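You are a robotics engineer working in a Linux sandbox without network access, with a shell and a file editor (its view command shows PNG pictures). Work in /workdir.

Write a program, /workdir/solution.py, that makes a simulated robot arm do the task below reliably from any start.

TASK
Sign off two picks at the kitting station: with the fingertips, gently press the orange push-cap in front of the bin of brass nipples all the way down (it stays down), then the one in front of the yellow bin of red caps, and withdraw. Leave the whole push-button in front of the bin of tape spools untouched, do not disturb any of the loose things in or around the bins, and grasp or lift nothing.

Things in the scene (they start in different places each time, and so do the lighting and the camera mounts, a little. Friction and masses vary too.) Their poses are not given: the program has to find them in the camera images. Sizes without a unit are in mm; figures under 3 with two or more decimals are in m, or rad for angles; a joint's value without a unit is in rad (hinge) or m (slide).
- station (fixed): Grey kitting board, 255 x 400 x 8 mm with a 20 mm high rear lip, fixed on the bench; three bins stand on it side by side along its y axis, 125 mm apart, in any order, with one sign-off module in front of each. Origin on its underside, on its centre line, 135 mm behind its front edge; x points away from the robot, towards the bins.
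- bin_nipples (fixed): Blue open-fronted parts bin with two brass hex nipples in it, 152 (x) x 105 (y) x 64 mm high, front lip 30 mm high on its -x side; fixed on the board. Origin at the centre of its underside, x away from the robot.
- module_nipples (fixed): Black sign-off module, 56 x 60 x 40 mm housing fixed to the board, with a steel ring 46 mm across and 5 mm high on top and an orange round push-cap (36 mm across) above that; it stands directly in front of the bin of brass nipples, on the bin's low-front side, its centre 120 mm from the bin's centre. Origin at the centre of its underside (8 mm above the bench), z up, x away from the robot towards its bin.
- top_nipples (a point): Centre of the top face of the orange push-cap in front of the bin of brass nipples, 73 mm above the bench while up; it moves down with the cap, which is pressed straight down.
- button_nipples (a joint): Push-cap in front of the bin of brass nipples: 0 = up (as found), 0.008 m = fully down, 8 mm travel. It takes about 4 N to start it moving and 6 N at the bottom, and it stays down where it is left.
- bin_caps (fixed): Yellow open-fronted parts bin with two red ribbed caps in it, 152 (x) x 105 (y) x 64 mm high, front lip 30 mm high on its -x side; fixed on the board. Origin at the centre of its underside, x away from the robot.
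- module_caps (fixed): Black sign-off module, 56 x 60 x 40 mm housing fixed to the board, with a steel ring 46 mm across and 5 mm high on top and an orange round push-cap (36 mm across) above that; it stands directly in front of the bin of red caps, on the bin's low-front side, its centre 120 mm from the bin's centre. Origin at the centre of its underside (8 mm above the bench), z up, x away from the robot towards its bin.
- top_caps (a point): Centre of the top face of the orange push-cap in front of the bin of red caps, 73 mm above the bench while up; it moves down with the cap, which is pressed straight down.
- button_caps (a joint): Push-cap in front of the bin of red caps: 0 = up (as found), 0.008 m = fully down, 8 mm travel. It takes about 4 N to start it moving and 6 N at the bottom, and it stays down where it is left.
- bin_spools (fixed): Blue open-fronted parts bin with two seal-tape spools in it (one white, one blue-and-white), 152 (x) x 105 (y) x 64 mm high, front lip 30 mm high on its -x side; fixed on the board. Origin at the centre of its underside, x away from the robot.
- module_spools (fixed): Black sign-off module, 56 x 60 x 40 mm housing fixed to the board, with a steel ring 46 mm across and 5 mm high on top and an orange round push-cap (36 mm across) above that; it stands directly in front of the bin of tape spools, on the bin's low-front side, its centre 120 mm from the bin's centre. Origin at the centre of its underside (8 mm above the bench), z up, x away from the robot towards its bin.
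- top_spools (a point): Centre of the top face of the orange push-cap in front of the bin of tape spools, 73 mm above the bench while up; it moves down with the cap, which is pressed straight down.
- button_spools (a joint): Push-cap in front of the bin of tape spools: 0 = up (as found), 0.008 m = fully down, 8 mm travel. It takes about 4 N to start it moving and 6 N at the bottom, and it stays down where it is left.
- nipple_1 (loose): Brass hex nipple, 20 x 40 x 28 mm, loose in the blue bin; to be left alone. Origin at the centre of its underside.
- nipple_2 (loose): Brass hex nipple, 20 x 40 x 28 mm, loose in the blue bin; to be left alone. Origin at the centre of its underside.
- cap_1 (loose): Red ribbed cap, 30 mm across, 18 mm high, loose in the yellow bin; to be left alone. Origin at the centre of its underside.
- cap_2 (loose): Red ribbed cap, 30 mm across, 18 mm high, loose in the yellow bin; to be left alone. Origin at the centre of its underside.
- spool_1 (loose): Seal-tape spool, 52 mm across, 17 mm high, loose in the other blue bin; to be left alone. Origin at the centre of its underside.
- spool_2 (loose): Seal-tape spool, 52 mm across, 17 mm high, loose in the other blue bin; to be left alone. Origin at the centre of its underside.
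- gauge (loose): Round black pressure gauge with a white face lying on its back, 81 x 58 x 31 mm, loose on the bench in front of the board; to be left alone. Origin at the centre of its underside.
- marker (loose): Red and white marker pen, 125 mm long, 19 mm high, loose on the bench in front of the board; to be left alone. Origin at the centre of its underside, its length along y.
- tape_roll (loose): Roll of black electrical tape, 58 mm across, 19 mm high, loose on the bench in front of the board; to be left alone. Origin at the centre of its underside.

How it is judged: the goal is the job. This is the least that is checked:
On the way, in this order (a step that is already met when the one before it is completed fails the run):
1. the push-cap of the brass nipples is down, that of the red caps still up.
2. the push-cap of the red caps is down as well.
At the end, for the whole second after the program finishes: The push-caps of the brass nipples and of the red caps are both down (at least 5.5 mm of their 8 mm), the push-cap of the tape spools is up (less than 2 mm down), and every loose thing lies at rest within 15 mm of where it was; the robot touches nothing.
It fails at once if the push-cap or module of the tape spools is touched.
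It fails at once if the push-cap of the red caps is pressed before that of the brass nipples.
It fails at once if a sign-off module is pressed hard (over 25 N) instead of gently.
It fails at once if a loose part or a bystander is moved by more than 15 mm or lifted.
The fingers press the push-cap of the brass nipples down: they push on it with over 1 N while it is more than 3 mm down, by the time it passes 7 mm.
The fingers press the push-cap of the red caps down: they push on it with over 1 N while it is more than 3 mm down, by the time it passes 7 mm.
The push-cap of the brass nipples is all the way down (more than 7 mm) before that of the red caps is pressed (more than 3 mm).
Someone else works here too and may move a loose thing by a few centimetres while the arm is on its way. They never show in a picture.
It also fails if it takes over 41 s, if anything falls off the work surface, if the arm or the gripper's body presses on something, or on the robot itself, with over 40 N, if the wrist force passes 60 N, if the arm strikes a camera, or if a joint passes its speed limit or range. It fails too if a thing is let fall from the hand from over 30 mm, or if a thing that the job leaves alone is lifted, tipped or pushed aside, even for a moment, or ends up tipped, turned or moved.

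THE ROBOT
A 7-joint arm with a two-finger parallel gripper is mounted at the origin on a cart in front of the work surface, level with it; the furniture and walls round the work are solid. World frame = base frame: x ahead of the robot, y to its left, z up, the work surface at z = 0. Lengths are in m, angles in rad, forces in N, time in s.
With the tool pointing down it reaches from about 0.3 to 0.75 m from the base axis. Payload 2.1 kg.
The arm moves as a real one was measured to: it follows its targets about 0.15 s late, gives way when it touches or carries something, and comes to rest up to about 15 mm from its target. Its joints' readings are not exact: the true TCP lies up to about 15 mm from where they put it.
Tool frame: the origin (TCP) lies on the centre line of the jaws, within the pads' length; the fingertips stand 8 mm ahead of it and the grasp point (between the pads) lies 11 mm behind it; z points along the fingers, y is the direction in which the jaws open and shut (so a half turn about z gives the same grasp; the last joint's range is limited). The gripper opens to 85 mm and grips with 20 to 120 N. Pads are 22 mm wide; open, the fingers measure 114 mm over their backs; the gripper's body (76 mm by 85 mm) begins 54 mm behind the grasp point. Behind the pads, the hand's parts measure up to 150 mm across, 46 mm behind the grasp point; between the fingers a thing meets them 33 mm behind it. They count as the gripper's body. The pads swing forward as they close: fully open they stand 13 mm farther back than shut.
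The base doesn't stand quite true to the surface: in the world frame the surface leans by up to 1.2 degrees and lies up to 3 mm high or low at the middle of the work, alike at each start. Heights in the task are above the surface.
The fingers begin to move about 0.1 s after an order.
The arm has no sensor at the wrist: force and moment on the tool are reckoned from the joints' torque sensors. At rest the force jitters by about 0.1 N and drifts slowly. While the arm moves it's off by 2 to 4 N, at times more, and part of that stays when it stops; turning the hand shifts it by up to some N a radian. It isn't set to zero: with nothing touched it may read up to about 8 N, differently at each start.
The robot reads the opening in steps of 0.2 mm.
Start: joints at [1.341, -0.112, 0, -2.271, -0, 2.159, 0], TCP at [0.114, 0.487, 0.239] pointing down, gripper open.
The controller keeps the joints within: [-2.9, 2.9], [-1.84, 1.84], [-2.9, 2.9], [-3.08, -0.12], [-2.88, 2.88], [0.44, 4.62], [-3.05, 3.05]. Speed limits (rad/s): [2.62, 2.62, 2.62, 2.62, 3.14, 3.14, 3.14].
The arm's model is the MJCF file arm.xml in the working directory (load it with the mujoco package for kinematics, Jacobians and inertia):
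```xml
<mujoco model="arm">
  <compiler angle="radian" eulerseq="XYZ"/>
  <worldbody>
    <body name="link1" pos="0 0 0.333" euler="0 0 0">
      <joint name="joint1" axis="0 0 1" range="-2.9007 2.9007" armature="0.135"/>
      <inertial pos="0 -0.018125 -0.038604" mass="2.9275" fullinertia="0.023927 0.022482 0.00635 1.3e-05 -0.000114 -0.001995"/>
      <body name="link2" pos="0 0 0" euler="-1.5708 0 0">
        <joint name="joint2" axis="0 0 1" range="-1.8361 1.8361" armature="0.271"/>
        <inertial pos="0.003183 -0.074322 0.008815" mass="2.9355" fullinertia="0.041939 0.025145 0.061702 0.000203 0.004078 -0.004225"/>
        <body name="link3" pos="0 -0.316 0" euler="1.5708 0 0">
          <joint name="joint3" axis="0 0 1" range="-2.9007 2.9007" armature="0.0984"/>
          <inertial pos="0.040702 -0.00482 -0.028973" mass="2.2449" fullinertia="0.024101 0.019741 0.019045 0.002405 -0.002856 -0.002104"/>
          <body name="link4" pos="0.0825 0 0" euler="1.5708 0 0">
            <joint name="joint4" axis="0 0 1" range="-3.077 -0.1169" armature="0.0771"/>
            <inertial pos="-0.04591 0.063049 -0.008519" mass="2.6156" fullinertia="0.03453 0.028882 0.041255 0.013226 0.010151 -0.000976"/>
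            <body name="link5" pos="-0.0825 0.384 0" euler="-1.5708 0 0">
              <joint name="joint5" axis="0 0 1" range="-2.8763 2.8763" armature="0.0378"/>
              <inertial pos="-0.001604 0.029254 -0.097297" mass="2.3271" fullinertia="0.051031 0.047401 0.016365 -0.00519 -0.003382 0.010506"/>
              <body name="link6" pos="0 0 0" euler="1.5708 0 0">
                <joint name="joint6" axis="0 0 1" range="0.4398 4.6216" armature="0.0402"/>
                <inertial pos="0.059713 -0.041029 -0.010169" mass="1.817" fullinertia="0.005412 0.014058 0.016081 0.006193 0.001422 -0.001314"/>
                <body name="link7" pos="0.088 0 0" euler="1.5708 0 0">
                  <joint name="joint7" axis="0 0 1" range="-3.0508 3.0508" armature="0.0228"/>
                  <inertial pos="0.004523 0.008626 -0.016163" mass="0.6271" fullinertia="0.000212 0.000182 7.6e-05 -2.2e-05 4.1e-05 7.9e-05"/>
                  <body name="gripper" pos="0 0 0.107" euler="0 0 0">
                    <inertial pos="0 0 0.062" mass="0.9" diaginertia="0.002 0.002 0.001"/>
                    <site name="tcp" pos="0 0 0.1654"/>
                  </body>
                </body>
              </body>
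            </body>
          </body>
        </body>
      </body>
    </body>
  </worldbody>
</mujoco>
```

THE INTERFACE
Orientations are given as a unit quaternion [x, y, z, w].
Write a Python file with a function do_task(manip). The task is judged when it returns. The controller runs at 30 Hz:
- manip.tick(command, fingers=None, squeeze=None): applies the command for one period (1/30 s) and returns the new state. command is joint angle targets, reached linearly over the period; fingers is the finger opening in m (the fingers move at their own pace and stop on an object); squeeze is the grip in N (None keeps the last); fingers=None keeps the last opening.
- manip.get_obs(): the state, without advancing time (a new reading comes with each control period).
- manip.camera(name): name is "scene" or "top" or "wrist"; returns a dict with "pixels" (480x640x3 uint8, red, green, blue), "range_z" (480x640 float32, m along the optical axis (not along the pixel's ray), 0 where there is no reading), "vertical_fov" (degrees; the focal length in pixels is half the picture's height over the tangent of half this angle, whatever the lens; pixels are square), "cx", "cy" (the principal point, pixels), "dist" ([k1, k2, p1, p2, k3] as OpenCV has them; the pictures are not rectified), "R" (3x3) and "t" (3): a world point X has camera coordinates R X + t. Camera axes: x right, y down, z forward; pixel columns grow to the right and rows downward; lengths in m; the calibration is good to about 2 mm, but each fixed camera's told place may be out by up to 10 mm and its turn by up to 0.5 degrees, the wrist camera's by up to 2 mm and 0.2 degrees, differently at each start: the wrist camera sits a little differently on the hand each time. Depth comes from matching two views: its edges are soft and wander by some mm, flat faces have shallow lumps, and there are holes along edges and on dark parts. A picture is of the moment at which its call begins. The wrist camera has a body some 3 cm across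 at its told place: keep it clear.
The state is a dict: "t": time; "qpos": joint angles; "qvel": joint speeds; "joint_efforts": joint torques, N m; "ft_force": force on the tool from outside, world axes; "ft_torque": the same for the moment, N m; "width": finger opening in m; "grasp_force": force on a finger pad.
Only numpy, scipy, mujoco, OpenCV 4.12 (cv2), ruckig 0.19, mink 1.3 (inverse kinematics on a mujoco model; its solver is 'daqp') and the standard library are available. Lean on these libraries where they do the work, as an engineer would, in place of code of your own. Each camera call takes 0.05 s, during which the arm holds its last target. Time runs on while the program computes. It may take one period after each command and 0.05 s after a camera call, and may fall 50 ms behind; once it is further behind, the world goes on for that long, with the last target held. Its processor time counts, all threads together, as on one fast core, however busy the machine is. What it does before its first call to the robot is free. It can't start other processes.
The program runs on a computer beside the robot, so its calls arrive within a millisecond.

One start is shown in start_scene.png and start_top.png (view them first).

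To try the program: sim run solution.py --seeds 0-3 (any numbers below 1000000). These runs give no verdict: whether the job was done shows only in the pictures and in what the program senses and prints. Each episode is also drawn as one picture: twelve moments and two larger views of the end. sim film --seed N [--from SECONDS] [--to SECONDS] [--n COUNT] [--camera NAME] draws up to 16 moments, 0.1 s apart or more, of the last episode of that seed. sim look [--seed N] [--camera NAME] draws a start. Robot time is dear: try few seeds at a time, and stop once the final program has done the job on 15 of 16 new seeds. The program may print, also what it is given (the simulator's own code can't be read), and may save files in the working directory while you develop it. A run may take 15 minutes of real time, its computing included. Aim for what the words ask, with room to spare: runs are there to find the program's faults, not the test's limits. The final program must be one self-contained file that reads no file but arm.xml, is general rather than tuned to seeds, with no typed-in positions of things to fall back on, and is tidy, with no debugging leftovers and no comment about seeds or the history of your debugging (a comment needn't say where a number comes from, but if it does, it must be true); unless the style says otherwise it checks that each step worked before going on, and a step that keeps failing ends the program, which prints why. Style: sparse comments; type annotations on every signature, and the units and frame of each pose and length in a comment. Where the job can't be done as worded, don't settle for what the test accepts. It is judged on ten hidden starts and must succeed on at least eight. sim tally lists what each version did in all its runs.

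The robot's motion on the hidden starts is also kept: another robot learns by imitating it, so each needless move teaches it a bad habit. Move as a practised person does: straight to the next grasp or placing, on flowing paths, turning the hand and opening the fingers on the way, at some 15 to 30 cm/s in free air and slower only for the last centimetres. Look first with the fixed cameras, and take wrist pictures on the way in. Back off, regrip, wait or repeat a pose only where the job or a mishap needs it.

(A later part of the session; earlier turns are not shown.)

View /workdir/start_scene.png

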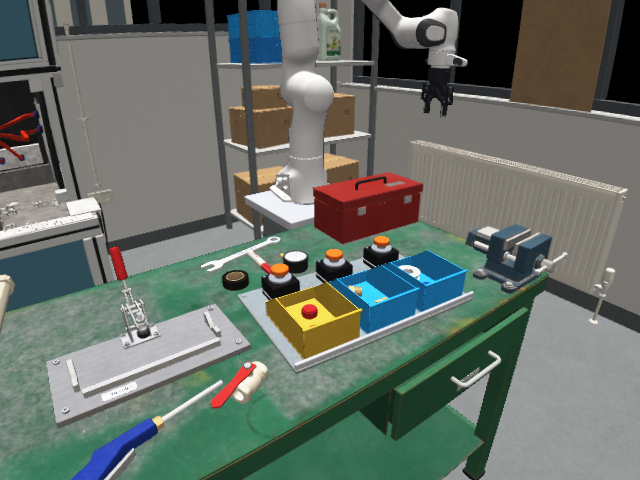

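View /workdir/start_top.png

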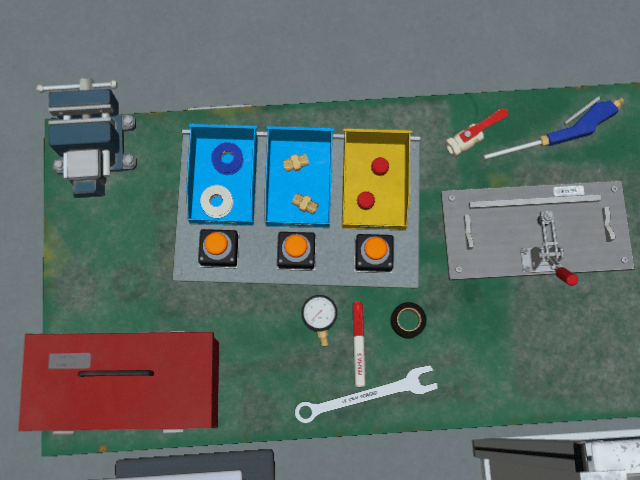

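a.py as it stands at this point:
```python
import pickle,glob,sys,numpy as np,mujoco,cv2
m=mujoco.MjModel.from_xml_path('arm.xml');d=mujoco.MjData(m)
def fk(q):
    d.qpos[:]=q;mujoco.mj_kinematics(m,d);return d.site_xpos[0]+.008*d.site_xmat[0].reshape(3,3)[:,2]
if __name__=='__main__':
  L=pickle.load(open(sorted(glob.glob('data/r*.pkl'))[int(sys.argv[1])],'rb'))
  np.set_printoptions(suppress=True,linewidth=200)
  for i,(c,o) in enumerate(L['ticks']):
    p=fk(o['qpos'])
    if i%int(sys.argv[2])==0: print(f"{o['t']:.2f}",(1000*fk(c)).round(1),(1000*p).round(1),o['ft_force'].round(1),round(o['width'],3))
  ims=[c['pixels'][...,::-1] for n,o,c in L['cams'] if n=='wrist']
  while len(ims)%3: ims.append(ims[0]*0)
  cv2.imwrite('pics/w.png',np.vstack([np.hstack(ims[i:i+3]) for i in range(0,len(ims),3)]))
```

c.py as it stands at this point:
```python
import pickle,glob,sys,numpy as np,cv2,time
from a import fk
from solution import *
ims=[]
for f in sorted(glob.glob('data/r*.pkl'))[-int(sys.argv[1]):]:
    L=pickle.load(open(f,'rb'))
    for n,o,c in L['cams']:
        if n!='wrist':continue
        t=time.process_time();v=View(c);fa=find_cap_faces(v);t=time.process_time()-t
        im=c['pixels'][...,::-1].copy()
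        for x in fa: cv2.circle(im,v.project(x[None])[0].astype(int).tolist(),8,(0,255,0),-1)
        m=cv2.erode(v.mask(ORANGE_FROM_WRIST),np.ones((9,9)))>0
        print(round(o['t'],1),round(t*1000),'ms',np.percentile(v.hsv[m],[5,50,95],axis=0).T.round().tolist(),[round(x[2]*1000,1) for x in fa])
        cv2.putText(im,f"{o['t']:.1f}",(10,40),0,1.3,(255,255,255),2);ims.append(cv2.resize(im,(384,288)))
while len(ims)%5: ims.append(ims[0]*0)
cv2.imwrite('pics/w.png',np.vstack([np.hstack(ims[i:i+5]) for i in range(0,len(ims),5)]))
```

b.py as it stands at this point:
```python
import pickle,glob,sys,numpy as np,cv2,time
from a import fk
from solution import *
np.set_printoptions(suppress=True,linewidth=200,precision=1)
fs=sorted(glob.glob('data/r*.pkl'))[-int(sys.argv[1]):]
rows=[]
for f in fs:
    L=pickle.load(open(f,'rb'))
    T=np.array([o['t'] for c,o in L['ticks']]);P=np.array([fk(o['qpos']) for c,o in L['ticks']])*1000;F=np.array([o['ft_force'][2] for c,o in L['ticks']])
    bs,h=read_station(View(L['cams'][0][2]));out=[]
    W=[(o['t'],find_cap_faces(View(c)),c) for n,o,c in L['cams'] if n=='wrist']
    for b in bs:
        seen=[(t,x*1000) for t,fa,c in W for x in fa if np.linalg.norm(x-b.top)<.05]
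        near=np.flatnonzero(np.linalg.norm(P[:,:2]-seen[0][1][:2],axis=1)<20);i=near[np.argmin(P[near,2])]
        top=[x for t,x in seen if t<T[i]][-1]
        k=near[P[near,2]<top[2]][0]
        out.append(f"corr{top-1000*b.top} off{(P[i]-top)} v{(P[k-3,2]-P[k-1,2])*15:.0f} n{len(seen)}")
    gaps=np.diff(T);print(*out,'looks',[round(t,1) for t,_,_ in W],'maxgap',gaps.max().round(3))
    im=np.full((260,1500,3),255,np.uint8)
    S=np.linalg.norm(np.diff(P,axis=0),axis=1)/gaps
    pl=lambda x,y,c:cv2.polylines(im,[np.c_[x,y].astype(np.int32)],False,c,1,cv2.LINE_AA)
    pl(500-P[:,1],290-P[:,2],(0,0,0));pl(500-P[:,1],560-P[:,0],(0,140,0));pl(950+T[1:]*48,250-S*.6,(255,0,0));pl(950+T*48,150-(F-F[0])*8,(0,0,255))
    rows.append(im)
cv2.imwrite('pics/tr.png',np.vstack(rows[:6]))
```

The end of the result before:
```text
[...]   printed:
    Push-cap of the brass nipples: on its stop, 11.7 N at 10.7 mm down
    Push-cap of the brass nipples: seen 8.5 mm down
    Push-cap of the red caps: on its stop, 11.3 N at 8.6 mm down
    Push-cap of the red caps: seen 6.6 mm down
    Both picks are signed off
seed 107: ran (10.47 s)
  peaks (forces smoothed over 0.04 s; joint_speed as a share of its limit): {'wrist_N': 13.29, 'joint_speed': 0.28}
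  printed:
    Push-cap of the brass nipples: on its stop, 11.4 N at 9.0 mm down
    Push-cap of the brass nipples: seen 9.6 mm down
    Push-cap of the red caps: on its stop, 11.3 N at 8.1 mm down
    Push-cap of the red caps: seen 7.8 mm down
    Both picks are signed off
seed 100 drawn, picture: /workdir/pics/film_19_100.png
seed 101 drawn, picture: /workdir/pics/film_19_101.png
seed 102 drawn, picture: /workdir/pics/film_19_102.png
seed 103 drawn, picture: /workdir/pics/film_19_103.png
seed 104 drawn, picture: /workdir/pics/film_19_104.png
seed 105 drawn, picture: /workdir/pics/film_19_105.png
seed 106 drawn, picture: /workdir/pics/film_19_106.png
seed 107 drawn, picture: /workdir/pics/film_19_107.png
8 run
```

```bash
cd /workdir; cat solution.py wrap.py > dbg.py; sim run dbg.py --seeds 102 | grep Push; python3 a.py -1 2 | awk '($1>8.3&&$1<10.4)'; python3 c.py 1; python3 b.py 1
```

```bash
cd /workdir; sim run solution.py --seeds 108-115 | grep -v drawn; python3 - <<'E'
import cv2,numpy as np,glob
ims=[]
for s in range(100,116):
    f=sorted(glob.glob(f'pics/film_*_{s}.png'))[0]
    im=cv2.imread(f)[675:,:600];cv2.putText(im,str(s),(10,60),0,1.2,(255,255,255),2);ims.append(cv2.resize(im,(480,360)))
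cv2.imwrite('pics/ends.png',np.vstack([np.hstack(ims[i:i+4]) for i in range(0,16,4)]))
E
```

View /workdir/pics/ends.png

View /workdir/pics/film_19_100.png

```text
    Push-cap of the brass nipples: on its stop, 11.7 N at 7.2 mm down
    Push-cap of the brass nipples: seen 8.2 mm down
    Push-cap of the red caps: on its stop, 11.2 N at 5.6 mm down
    Push-cap of the red caps: seen 6.9 mm down
8.35 [ 493.2 -154.3   82.8] [ 484.9 -154.2   86. ] [ 4.3 -1.9  0.4] 0.0
8.42 [ 493.7 -153.9   81.2] [ 485.3 -154.3   85. ] [ 4.4 -2.6  0.4] 0.0
8.48 [ 494.2 -153.6   79.5] [ 485.7 -154.2   83.7] [ 4.2 -3.1 -0.1] 0.0
8.55 [ 494.6 -153.2   77.9] [ 486.1 -153.9   82. ] [ 4.3 -3.1 -0.5] 0.0
8.62 [ 495.  -153.    76.2] [ 486.6 -153.5   80.3] [ 1.3 -4.8  4.2] 0.0
8.68 [ 495.2 -152.9   74.8] [ 486.6 -153.5   79.5] [ 0.4 -3.9  4.4] 0.0
8.75 [ 495.2 -152.9   73.5] [ 486.6 -153.5   79.1] [ 1.3 -3.6  4.9] 0.0
8.82 [ 495.2 -152.9   72.2] [ 486.5 -153.5   78.7] [ 1.2 -3.6  5.1] 0.0
8.88 [ 495.2 -152.9   71. ] [ 486.5 -153.5   78.1] [-0.1 -3.3  6.1] 0.0
8.95 [ 495.2 -152.9   69.8] [ 486.5 -153.5   77.2] [ 0.1 -4.2  6.8] 0.0
9.02 [ 495.2 -152.9   68.6] [ 486.6 -153.5   76.1] [ 0.1 -3.4  6.3] 0.0
9.08 [ 495.2 -152.9   67.4] [ 486.6 -153.5   74.9] [ 0.7 -3.9  6. ] 0.0
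9.15 [ 495.2 -152.9   66.2] [ 486.6 -153.5   73.8] [ 1.6 -3.7  6. ] 0.0
9.22 [ 495.2 -152.9   65. ] [ 486.6 -153.5   72.8] [ 1.3 -4.   6. ] 0.0
9.28 [ 495.2 -152.9   63.9] [ 486.7 -153.6   72.4] [-1.2 -2.6 11.3] 0.0
9.35 [ 495.2 -152.9   63.6] [ 486.7 -153.6   72.4] [-1.2 -2.6 11.3] 0.0
9.42 [ 495.2 -152.9   64.1] [ 486.7 -153.6   72.4] [-1.6 -2.9 12.1] 0.0
9.48 [ 495.2 -152.9   65.9] [ 486.7 -153.6   72.4] [-1.5 -2.9 10.9] 0.0
9.55 [ 495.2 -152.9   69.4] [ 486.7 -153.6   72.4] [-1.5 -2.8 11.3] 0.0
9.62 [ 495.2 -152.9   74.8] [ 486.7 -153.7   72.4] [-1.9 -2.7 10. ] 0.0
9.68 [ 495.2 -152.9   81.9] [ 486.8 -153.7   72.6] [-1.6 -2.3  6.1] -0.0
9.75 [ 495.2 -152.9   90.8] [ 487.5 -153.8   73.1] [ 4.  -1.5 -1.1] -0.0
9.82 [ 495.2 -152.9  101.4] [ 490.8 -154.2   75.5] [ 3.1 -1.6 -0.2] 0.0
9.88 [ 495.2 -152.9  113.1] [ 496.  -155.2   80.7] [ 3.3 -0.9 -1.1] 0.0
9.95 [ 495.2 -152.9  125.1] [ 500.2 -156.2   88.7] [ 3.7 -0.4 -2.2] 0.0
10.02 [ 495.2 -152.9  137.1] [ 502.5 -156.9   99.4] [ 2.6 -1.8 -1.9] 0.0
10.08 [ 495.2 -152.9  148.9] [ 503.6 -157.2  112.5] [ 5.6 -1.7 -2.2] 0.0
10.15 [ 495.2 -152.9  159.6] [ 503.7 -157.3  126.7] [ 4.6 -1.6 -1.8] 0.0
10.22 [ 495.2 -152.9  168.7] [ 503.2 -157.2  140.7] [ 3.8 -3.3 -0. ] 0.0
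10.28 [ 495.2 -152.9  176. ] [ 502.2 -156.9  153.6] [ 3.  -1.9  0.4] 0.0
10.35 [ 495.2 -152.9  181.5] [ 501.1 -156.6  164.4] [ 3.9 -1.6  0.7] 0.0
3.6 8 ms [[11.0, 12.0, 13.0], [173.0, 186.0, 198.0], [184.0, 232.0, 243.0]] [np.float64(78.1), np.float64(84.1)]
4.0 6 ms [[11.0, 12.0, 14.0], [169.0, 184.0, 196.0], [201.0, 236.0, 245.0]] [np.float64(79.3), np.float64(82.8)]
6.8 6 ms [[11.0, 12.0, 13.0], [170.0, 189.0, 197.0], [193.0, 229.0, 243.0]] [np.float64(74.5), np.float64(79.2)]
7.4 6 ms [[11.0, 12.0, 14.0], [168.0, 188.0, 196.0], [194.0, 233.0, 246.0]] [np.float64(80.8), np.float64(78.0)]
10.8 5 ms [[11.0, 12.0, 13.0], [173.0, 193.0, 199.0], [199.0, 219.0, 239.0]] [np.float64(81.4), np.float64(71.1)]
corr[ -2.7 -16.3   3.5] off[ 1.2 -0.1 -7.2] v2 n3 corr[  0.7 -14.    0.5] off[-2.5 -1.9 -5.7] v9 n3 looks [3.6, 4.0, 6.8, 7.4, 10.8] maxgap 0.083
```

```text
seed 108: ran (11.47 s)
  peaks (forces smoothed over 0.04 s; joint_speed as a share of its limit): {'wrist_N': 12.95, 'joint_speed': 0.34}
  printed:
    Push-cap of the brass nipples: on its stop, 12.3 N at 7.3 mm down
    Push-cap of the brass nipples: seen 8.1 mm down
    Push-cap of the red caps: on its stop, 10.7 N at 6.2 mm down
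    Push-cap of the red caps: seen 7.5 mm down
    Both picks are signed off
seed 109: ran (11.65 s)
  peaks (forces smoothed over 0.04 s; joint_speed as a share of its limit): {'wrist_N': 12.4, 'joint_speed': 0.35}
  printed:
    Push-cap of the brass nipples: on its stop, 10.8 N at 8.6 mm down
    Push-cap of the brass nipples: seen 7.9 mm down
    Push-cap of the red caps: on its stop, 10.9 N at 7.2 mm down
    Push-cap of the red caps: seen 7.0 mm down
    Both picks are signed off
seed 110: ran (12.27 s)
  peaks (forces smoothed over 0.04 s; joint_speed as a share of its limit): {'wrist_N': 13.92, 'joint_speed': 0.35}
  printed:
    Push-cap of the brass nipples: on its stop, 11.8 N at 10.1 mm down
    Push-cap of the brass nipples: seen 8.3 mm down
    Push-cap of the red caps: on its stop, 12.5 N at 8.2 mm down
    Push-cap of the red caps: seen 6.7 mm down
    Both picks are signed off
seed 111: ran (11.43 s)
  peaks (forces smoothed over 0.04 s; joint_speed as a share of its limit): {'wrist_N': 12.57, 'joint_speed': 0.32}
  printed:
    Push-cap of the brass nipples: on its stop, 11.5 N at 8.7 mm down
    Push-cap of the brass nipples: seen 8.1 mm down
    Push-cap of the red caps: on its stop, 10.5 N at 7.7 mm down
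    Push-cap of the red caps: seen 7.5 mm down
    Both picks are signed off
seed 112: ran (11.62 s)
  peaks (forces smoothed over 0.04 s; joint_speed as a share of its limit): {'wrist_N': 12.19, 'joint_speed': 0.33}
  printed:
    Push-cap of the brass nipples: on its stop, 11.9 N at 9.7 mm down
    Push-cap of the brass nipples: seen 8.1 mm down
    Push-cap of the red caps: on its stop, 11.9 N at 7.7 mm down
    Push-cap of the red caps: seen 6.6 mm down
    Both picks are signed off
seed 113: ran (10.98 s)
  peaks (forces smoothed over 0.04 s; joint_speed as a share of its limit): {'wrist_N': 13.85, 'joint_speed': 0.3}
  printed:
    Push-cap of the brass nipples: on its stop, 11.6 N at 9.5 mm down
    Push-cap of the brass nipples: seen 8.6 mm down
    Push-cap of the red caps: on its stop, 10.8 N at 8.2 mm down
    Push-cap of the red caps: seen 7.1 mm down
    Both picks are signed off
seed 114: ran (10.45 s)
  peaks (forces smoothed over 0.04 s; joint_speed as a share of its limit): {'wrist_N': 12.81, 'joint_speed': 0.3}
  printed:
    Push-cap of the brass nipples: on its stop, 12.5 N at 8.0 mm down
    Push-cap of the brass nipples: seen 9.6 mm down
    Push-cap of the red caps: on its stop, 11.2 N at 7.7 mm down
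    Push-cap of the red caps: seen 8.6 mm down
    Both picks are signed off
seed 115: ran (10.28 s)
  peaks (forces smoothed over 0.04 s; joint_speed as a share of its limit): {'wrist_N': 12.52, 'joint_speed': 0.28}
  printed:
    Push-cap of the brass nipples: on its stop, 11.4 N at 6.6 mm down
    Push-cap of the brass nipples: seen 9.6 mm down
    Push-cap of the red caps: on its stop, 14.2 N at 6.3 mm down
    Push-cap of the red caps: seen 8.5 mm down
    Both picks are signed off
8 run
```

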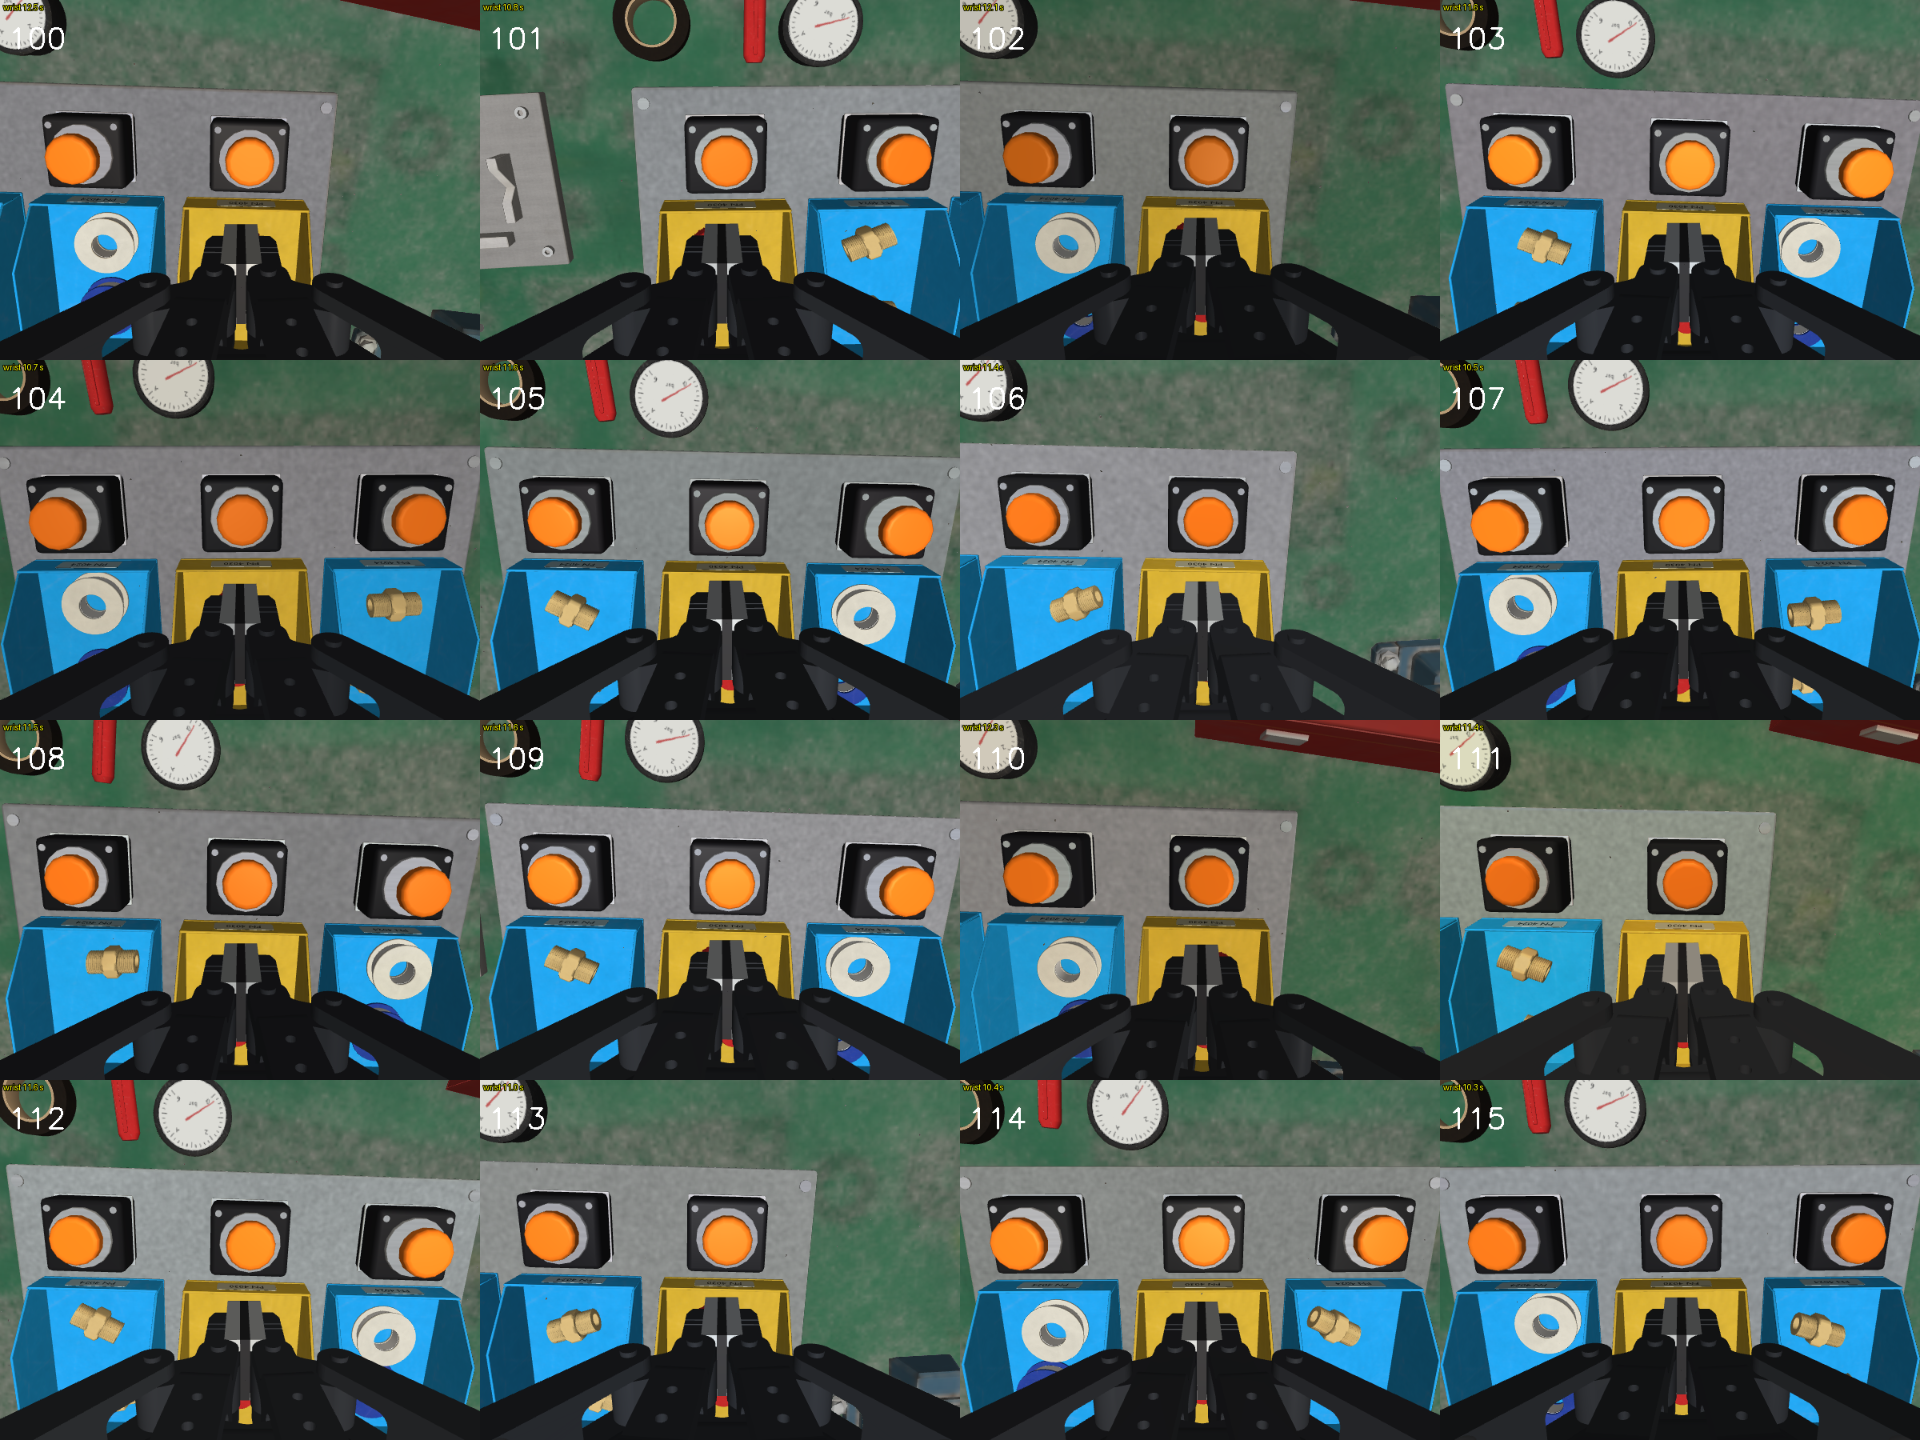

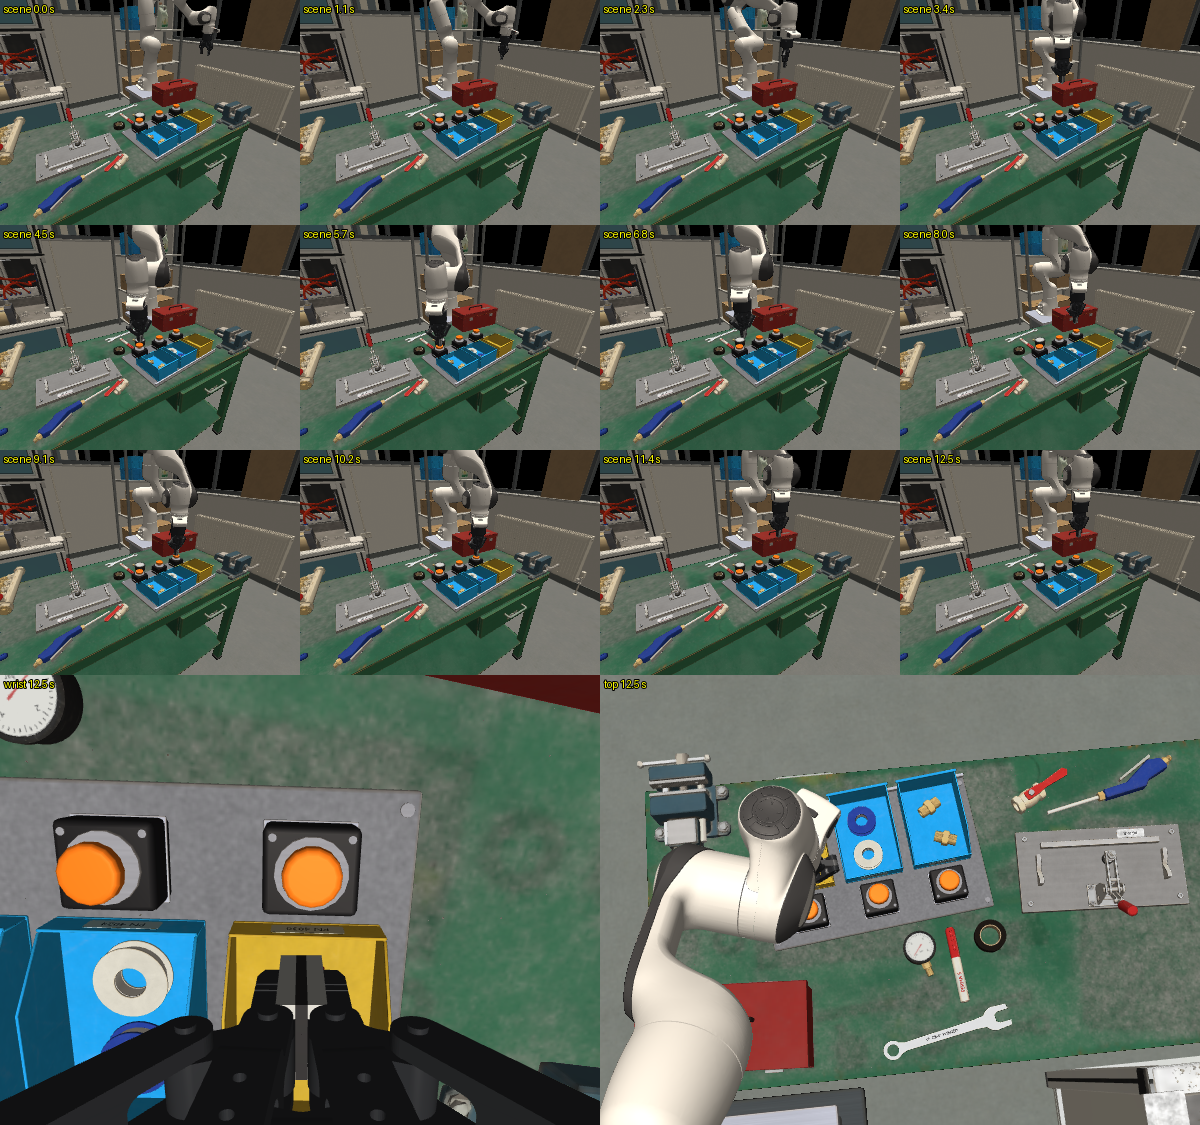

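```bash
cd /workdir; rm -rf a.py b.py c.py f.py t.py v.py dbg.py wrap.py fault.py probe.py data __pycache__; sim tally; sed -n '/^class Job/,$p' solution.py
```

```text
version 1, probe.py: 6 runs, on seeds 0-5; peak wrist force 0 N, highest fall 0 mm, largest shift of a thing to be left alone 0 mm
version 2, dbg.py: 1 runs, on seeds 0; peak wrist force 15 N, highest fall 0 mm, largest shift of a thing to be left alone 0 mm
version 3, dbg.py: 3 runs, on seeds 1-3; peak wrist force 13 N, highest fall 0 mm, largest shift of a thing to be left alone 0 mm
version 4, dbg.py: 1 runs, on seeds 4; peak wrist force 13 N, highest fall 0 mm, largest shift of a thing to be left alone 0 mm
version 5, solution.py as it stands: 16 runs, on seeds 100-115; peak wrist force 15 N, highest fall 0 mm, largest shift of a thing to be left alone 0 mm
version 6, dbg.py: 1 runs, on seeds 102; peak wrist force 13 N, highest fall 0 mm, largest shift of a thing to be left alone 0 mm
class Job:
    """Presses the buttons in order, checking each by feel and then by sight."""

    def __init__(self, arm: Arm, buttons: list[Button], heading: float) -> None:
        self.arm = arm
        self.buttons = buttons
        self.heading = heading  # rad about world z
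        self.unconfirmed: Button | None = None  # felt to be down, not yet seen to be

    def next_button(self) -> Button | None:
        return next((button for button in self.buttons if not button.down), None)

    def run(self) -> None:
        while button := self.next_button():
            self.approach(button)
            if not button.sighted:
                button.fail("not seen by the wrist camera")
            elif button is self.next_button():
                self.press(button)
            if not button.sighted or self.next_button() in (None, button):
                self.withdraw()
                self.look()

    def look(self) -> list[Button]:
        """Update the buttons from a wrist picture and return those it shows."""
        faces = find_cap_faces(View(self.arm.manip.camera("wrist")))
        seen = []
        for button in self.buttons:
            face = next((face for face in faces if np.linalg.norm(face - button.top) < BIN_PITCH / 2), None)
            if face is None:
                continue
            seen.append(button)
            correction = (face - button.top) * [1, 1, not button.touched]
            for other in self.buttons:
                if other is button or not other.sighted:
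                    other.top = other.top + correction
            button.sighted = True
            if button is self.unconfirmed:
                self.unconfirmed = None
                drop = button.top[2] - face[2]
                if drop < DOWN_DEPTH:
                    button.fail(f"seen only {1000 * drop:.1f} mm down")
                else:
                    print(f"Push-cap of the {button.name}: seen {1000 * drop:.1f} mm down")
        return seen

    def plan(self, top: np.ndarray) -> Path:
        """A path from the present aim that ends coming straight down on top (m, world)."""
        start = self.arm.aim
        end = top + CREEP_HEIGHT * UP
        if np.linalg.norm((top - start)[:2]) < 0.05:
            return Path([start, (start + end) / 2 * UP + end * [1, 1, 0], end], HOP_SPEED, CREEP_SPEED)
        if start[2] - top[2] < HOP_HEIGHT:
            crest = top[2] + HOP_HEIGHT
            controls = [start, start + 0.035 * UP, np.append(start[:2], crest),
                        np.append(top[:2], crest), end + 0.030 * UP, end]
            return Path(controls, HOP_SPEED, CREEP_SPEED)
        over = top + TRANSIT_HEIGHT * UP
        middle = (start + over) / 2
        middle[:2] *= 1 + 0.05 / np.linalg.norm(middle[:2])  # bows the path away from the base
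        return Path([start, middle, over, end + 0.055 * UP, end], TRANSIT_SPEED, CREEP_SPEED)

    def approach(self, button: Button) -> None:
        """Glide to just above the cap; break off if it stays unseen or an earlier cap is seen up."""
        arm = self.arm
        planned_top, start = button.top, arm.tip()  # m, world
        start_heading = arm.heading
        path = self.plan(planned_top)
        shift = np.zeros(3)  # m, world: the part of the cap's correction applied so far
        left = path.length  # m along the path
        clock, last_look, looked_close = 0.0, -np.inf, False
        while clock < path.duration:
            tip = arm.tip()
            gap = np.linalg.norm((button.top - tip)[:2])  # m, horizontal
            close = gap < 0.070
            first_sight = gap < 0.140 and not any(other.sighted for other in self.buttons)
            want_aim = first_sight or (close and not looked_close)
            want_check = self.unconfirmed is not None and 0.055 < np.linalg.norm((tip - start)[:2]) < 0.110
            look = (want_aim or want_check) and clock - last_look > 0.25

            # The target stands still during a picture, so it leads a little before and catches up after.
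            clock += DT + look * SHOT_TIME / 2
            was_left = left
            point, left = path.at(clock)
            shift += (button.top - planned_top - shift) * min(1, (was_left - left) / max(was_left - 0.025, 1e-4))
            turned = np.sin(np.pi / 2 * min(1, (path.length - left) / (0.8 * path.length))) ** 2
            arm.heading = start_heading + turned * (self.heading - start_heading)
            if clock > 1.0:  # the error while getting under way is transient
                arm.retrim()
            arm.step(point + shift)

            if arm.forces[-1] - np.median(arm.forces) > FORCE_LIMIT:
                raise TaskError(f"bumped into something on the way to the push-cap of the {button.name}")
            if look:
                looked_close = (button in self.look() and close) or looked_close
                clock += SHOT_TIME / 2
                last_look = clock
            if button is not self.next_button() or (not button.sighted and left < 0.040):
                return

    def press(self, button: Button) -> None:
        """Push straight down until the cap is felt to sit on its stop."""
        arm = self.arm
        if arm.state["width"] > 0.003:
            raise TaskError("the fingers did not shut")
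        button.touched = True
        unloaded = np.median(arm.forces)
        depths = deque(maxlen=3)  # m below the raised top, along world z
        for _ in range(round(4.0 / DT)):
            load = np.mean(list(arm.forces)[-2:]) - unloaded
            depths.append(button.top[2] - arm.tip()[2])
            stalled = depths[-1] - depths[0] < 0.0003
            if depths[-1] > DEPTH_LIMIT:
                break
            if load > FORCE_LIMIT or (load > SEATED_FORCE and stalled and depths[-1] > DOWN_DEPTH):
                button.down = depths[-1] > DOWN_DEPTH
                break
            if depths[-1] < -0.002:
                arm.retrim()
            speed = CREEP_SPEED * np.clip(1 - 0.7 * load / FORCE_LIMIT, 0.3, 1)
            arm.step(arm.aim - speed * DT * UP)
        report = f"{load:.1f} N at {1000 * depths[-1]:.1f} mm down"
        if button.down:
            self.unconfirmed = button
            print(f"Push-cap of the {button.name}: on its stop, {report}")
        else:
            button.fail(f"stop not felt, {report}")

    def withdraw(self) -> None:
        """Rise straight up clear of the station and come to rest."""
        arm = self.arm
        level = max(button.top[2] for button in self.buttons)  # m, world z
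        height = max(level + PARK_HEIGHT, arm.aim[2] + 0.010)  # m, world z
        path = Path([arm.aim, np.append(arm.aim[:2], height)], HOP_SPEED, 0.0)
        for clock in np.arange(DT, path.duration + arm.LAG_TICKS * DT, DT):
            arm.step(path.at(clock)[0])
        if arm.tip()[2] < level + PARK_HEIGHT / 2:
            print("The hand did not rise clear of the station")


def do_task(manip: Any) -> None:
    arm = Arm(manip)
    job = None
    try:
        job = Job(arm, *survey_station(manip))
        job.run()
        print("Both picks are signed off")
    except TaskError as error:
        print(f"Stopped: {error}")
        if job is not None:
            job.withdraw()
```

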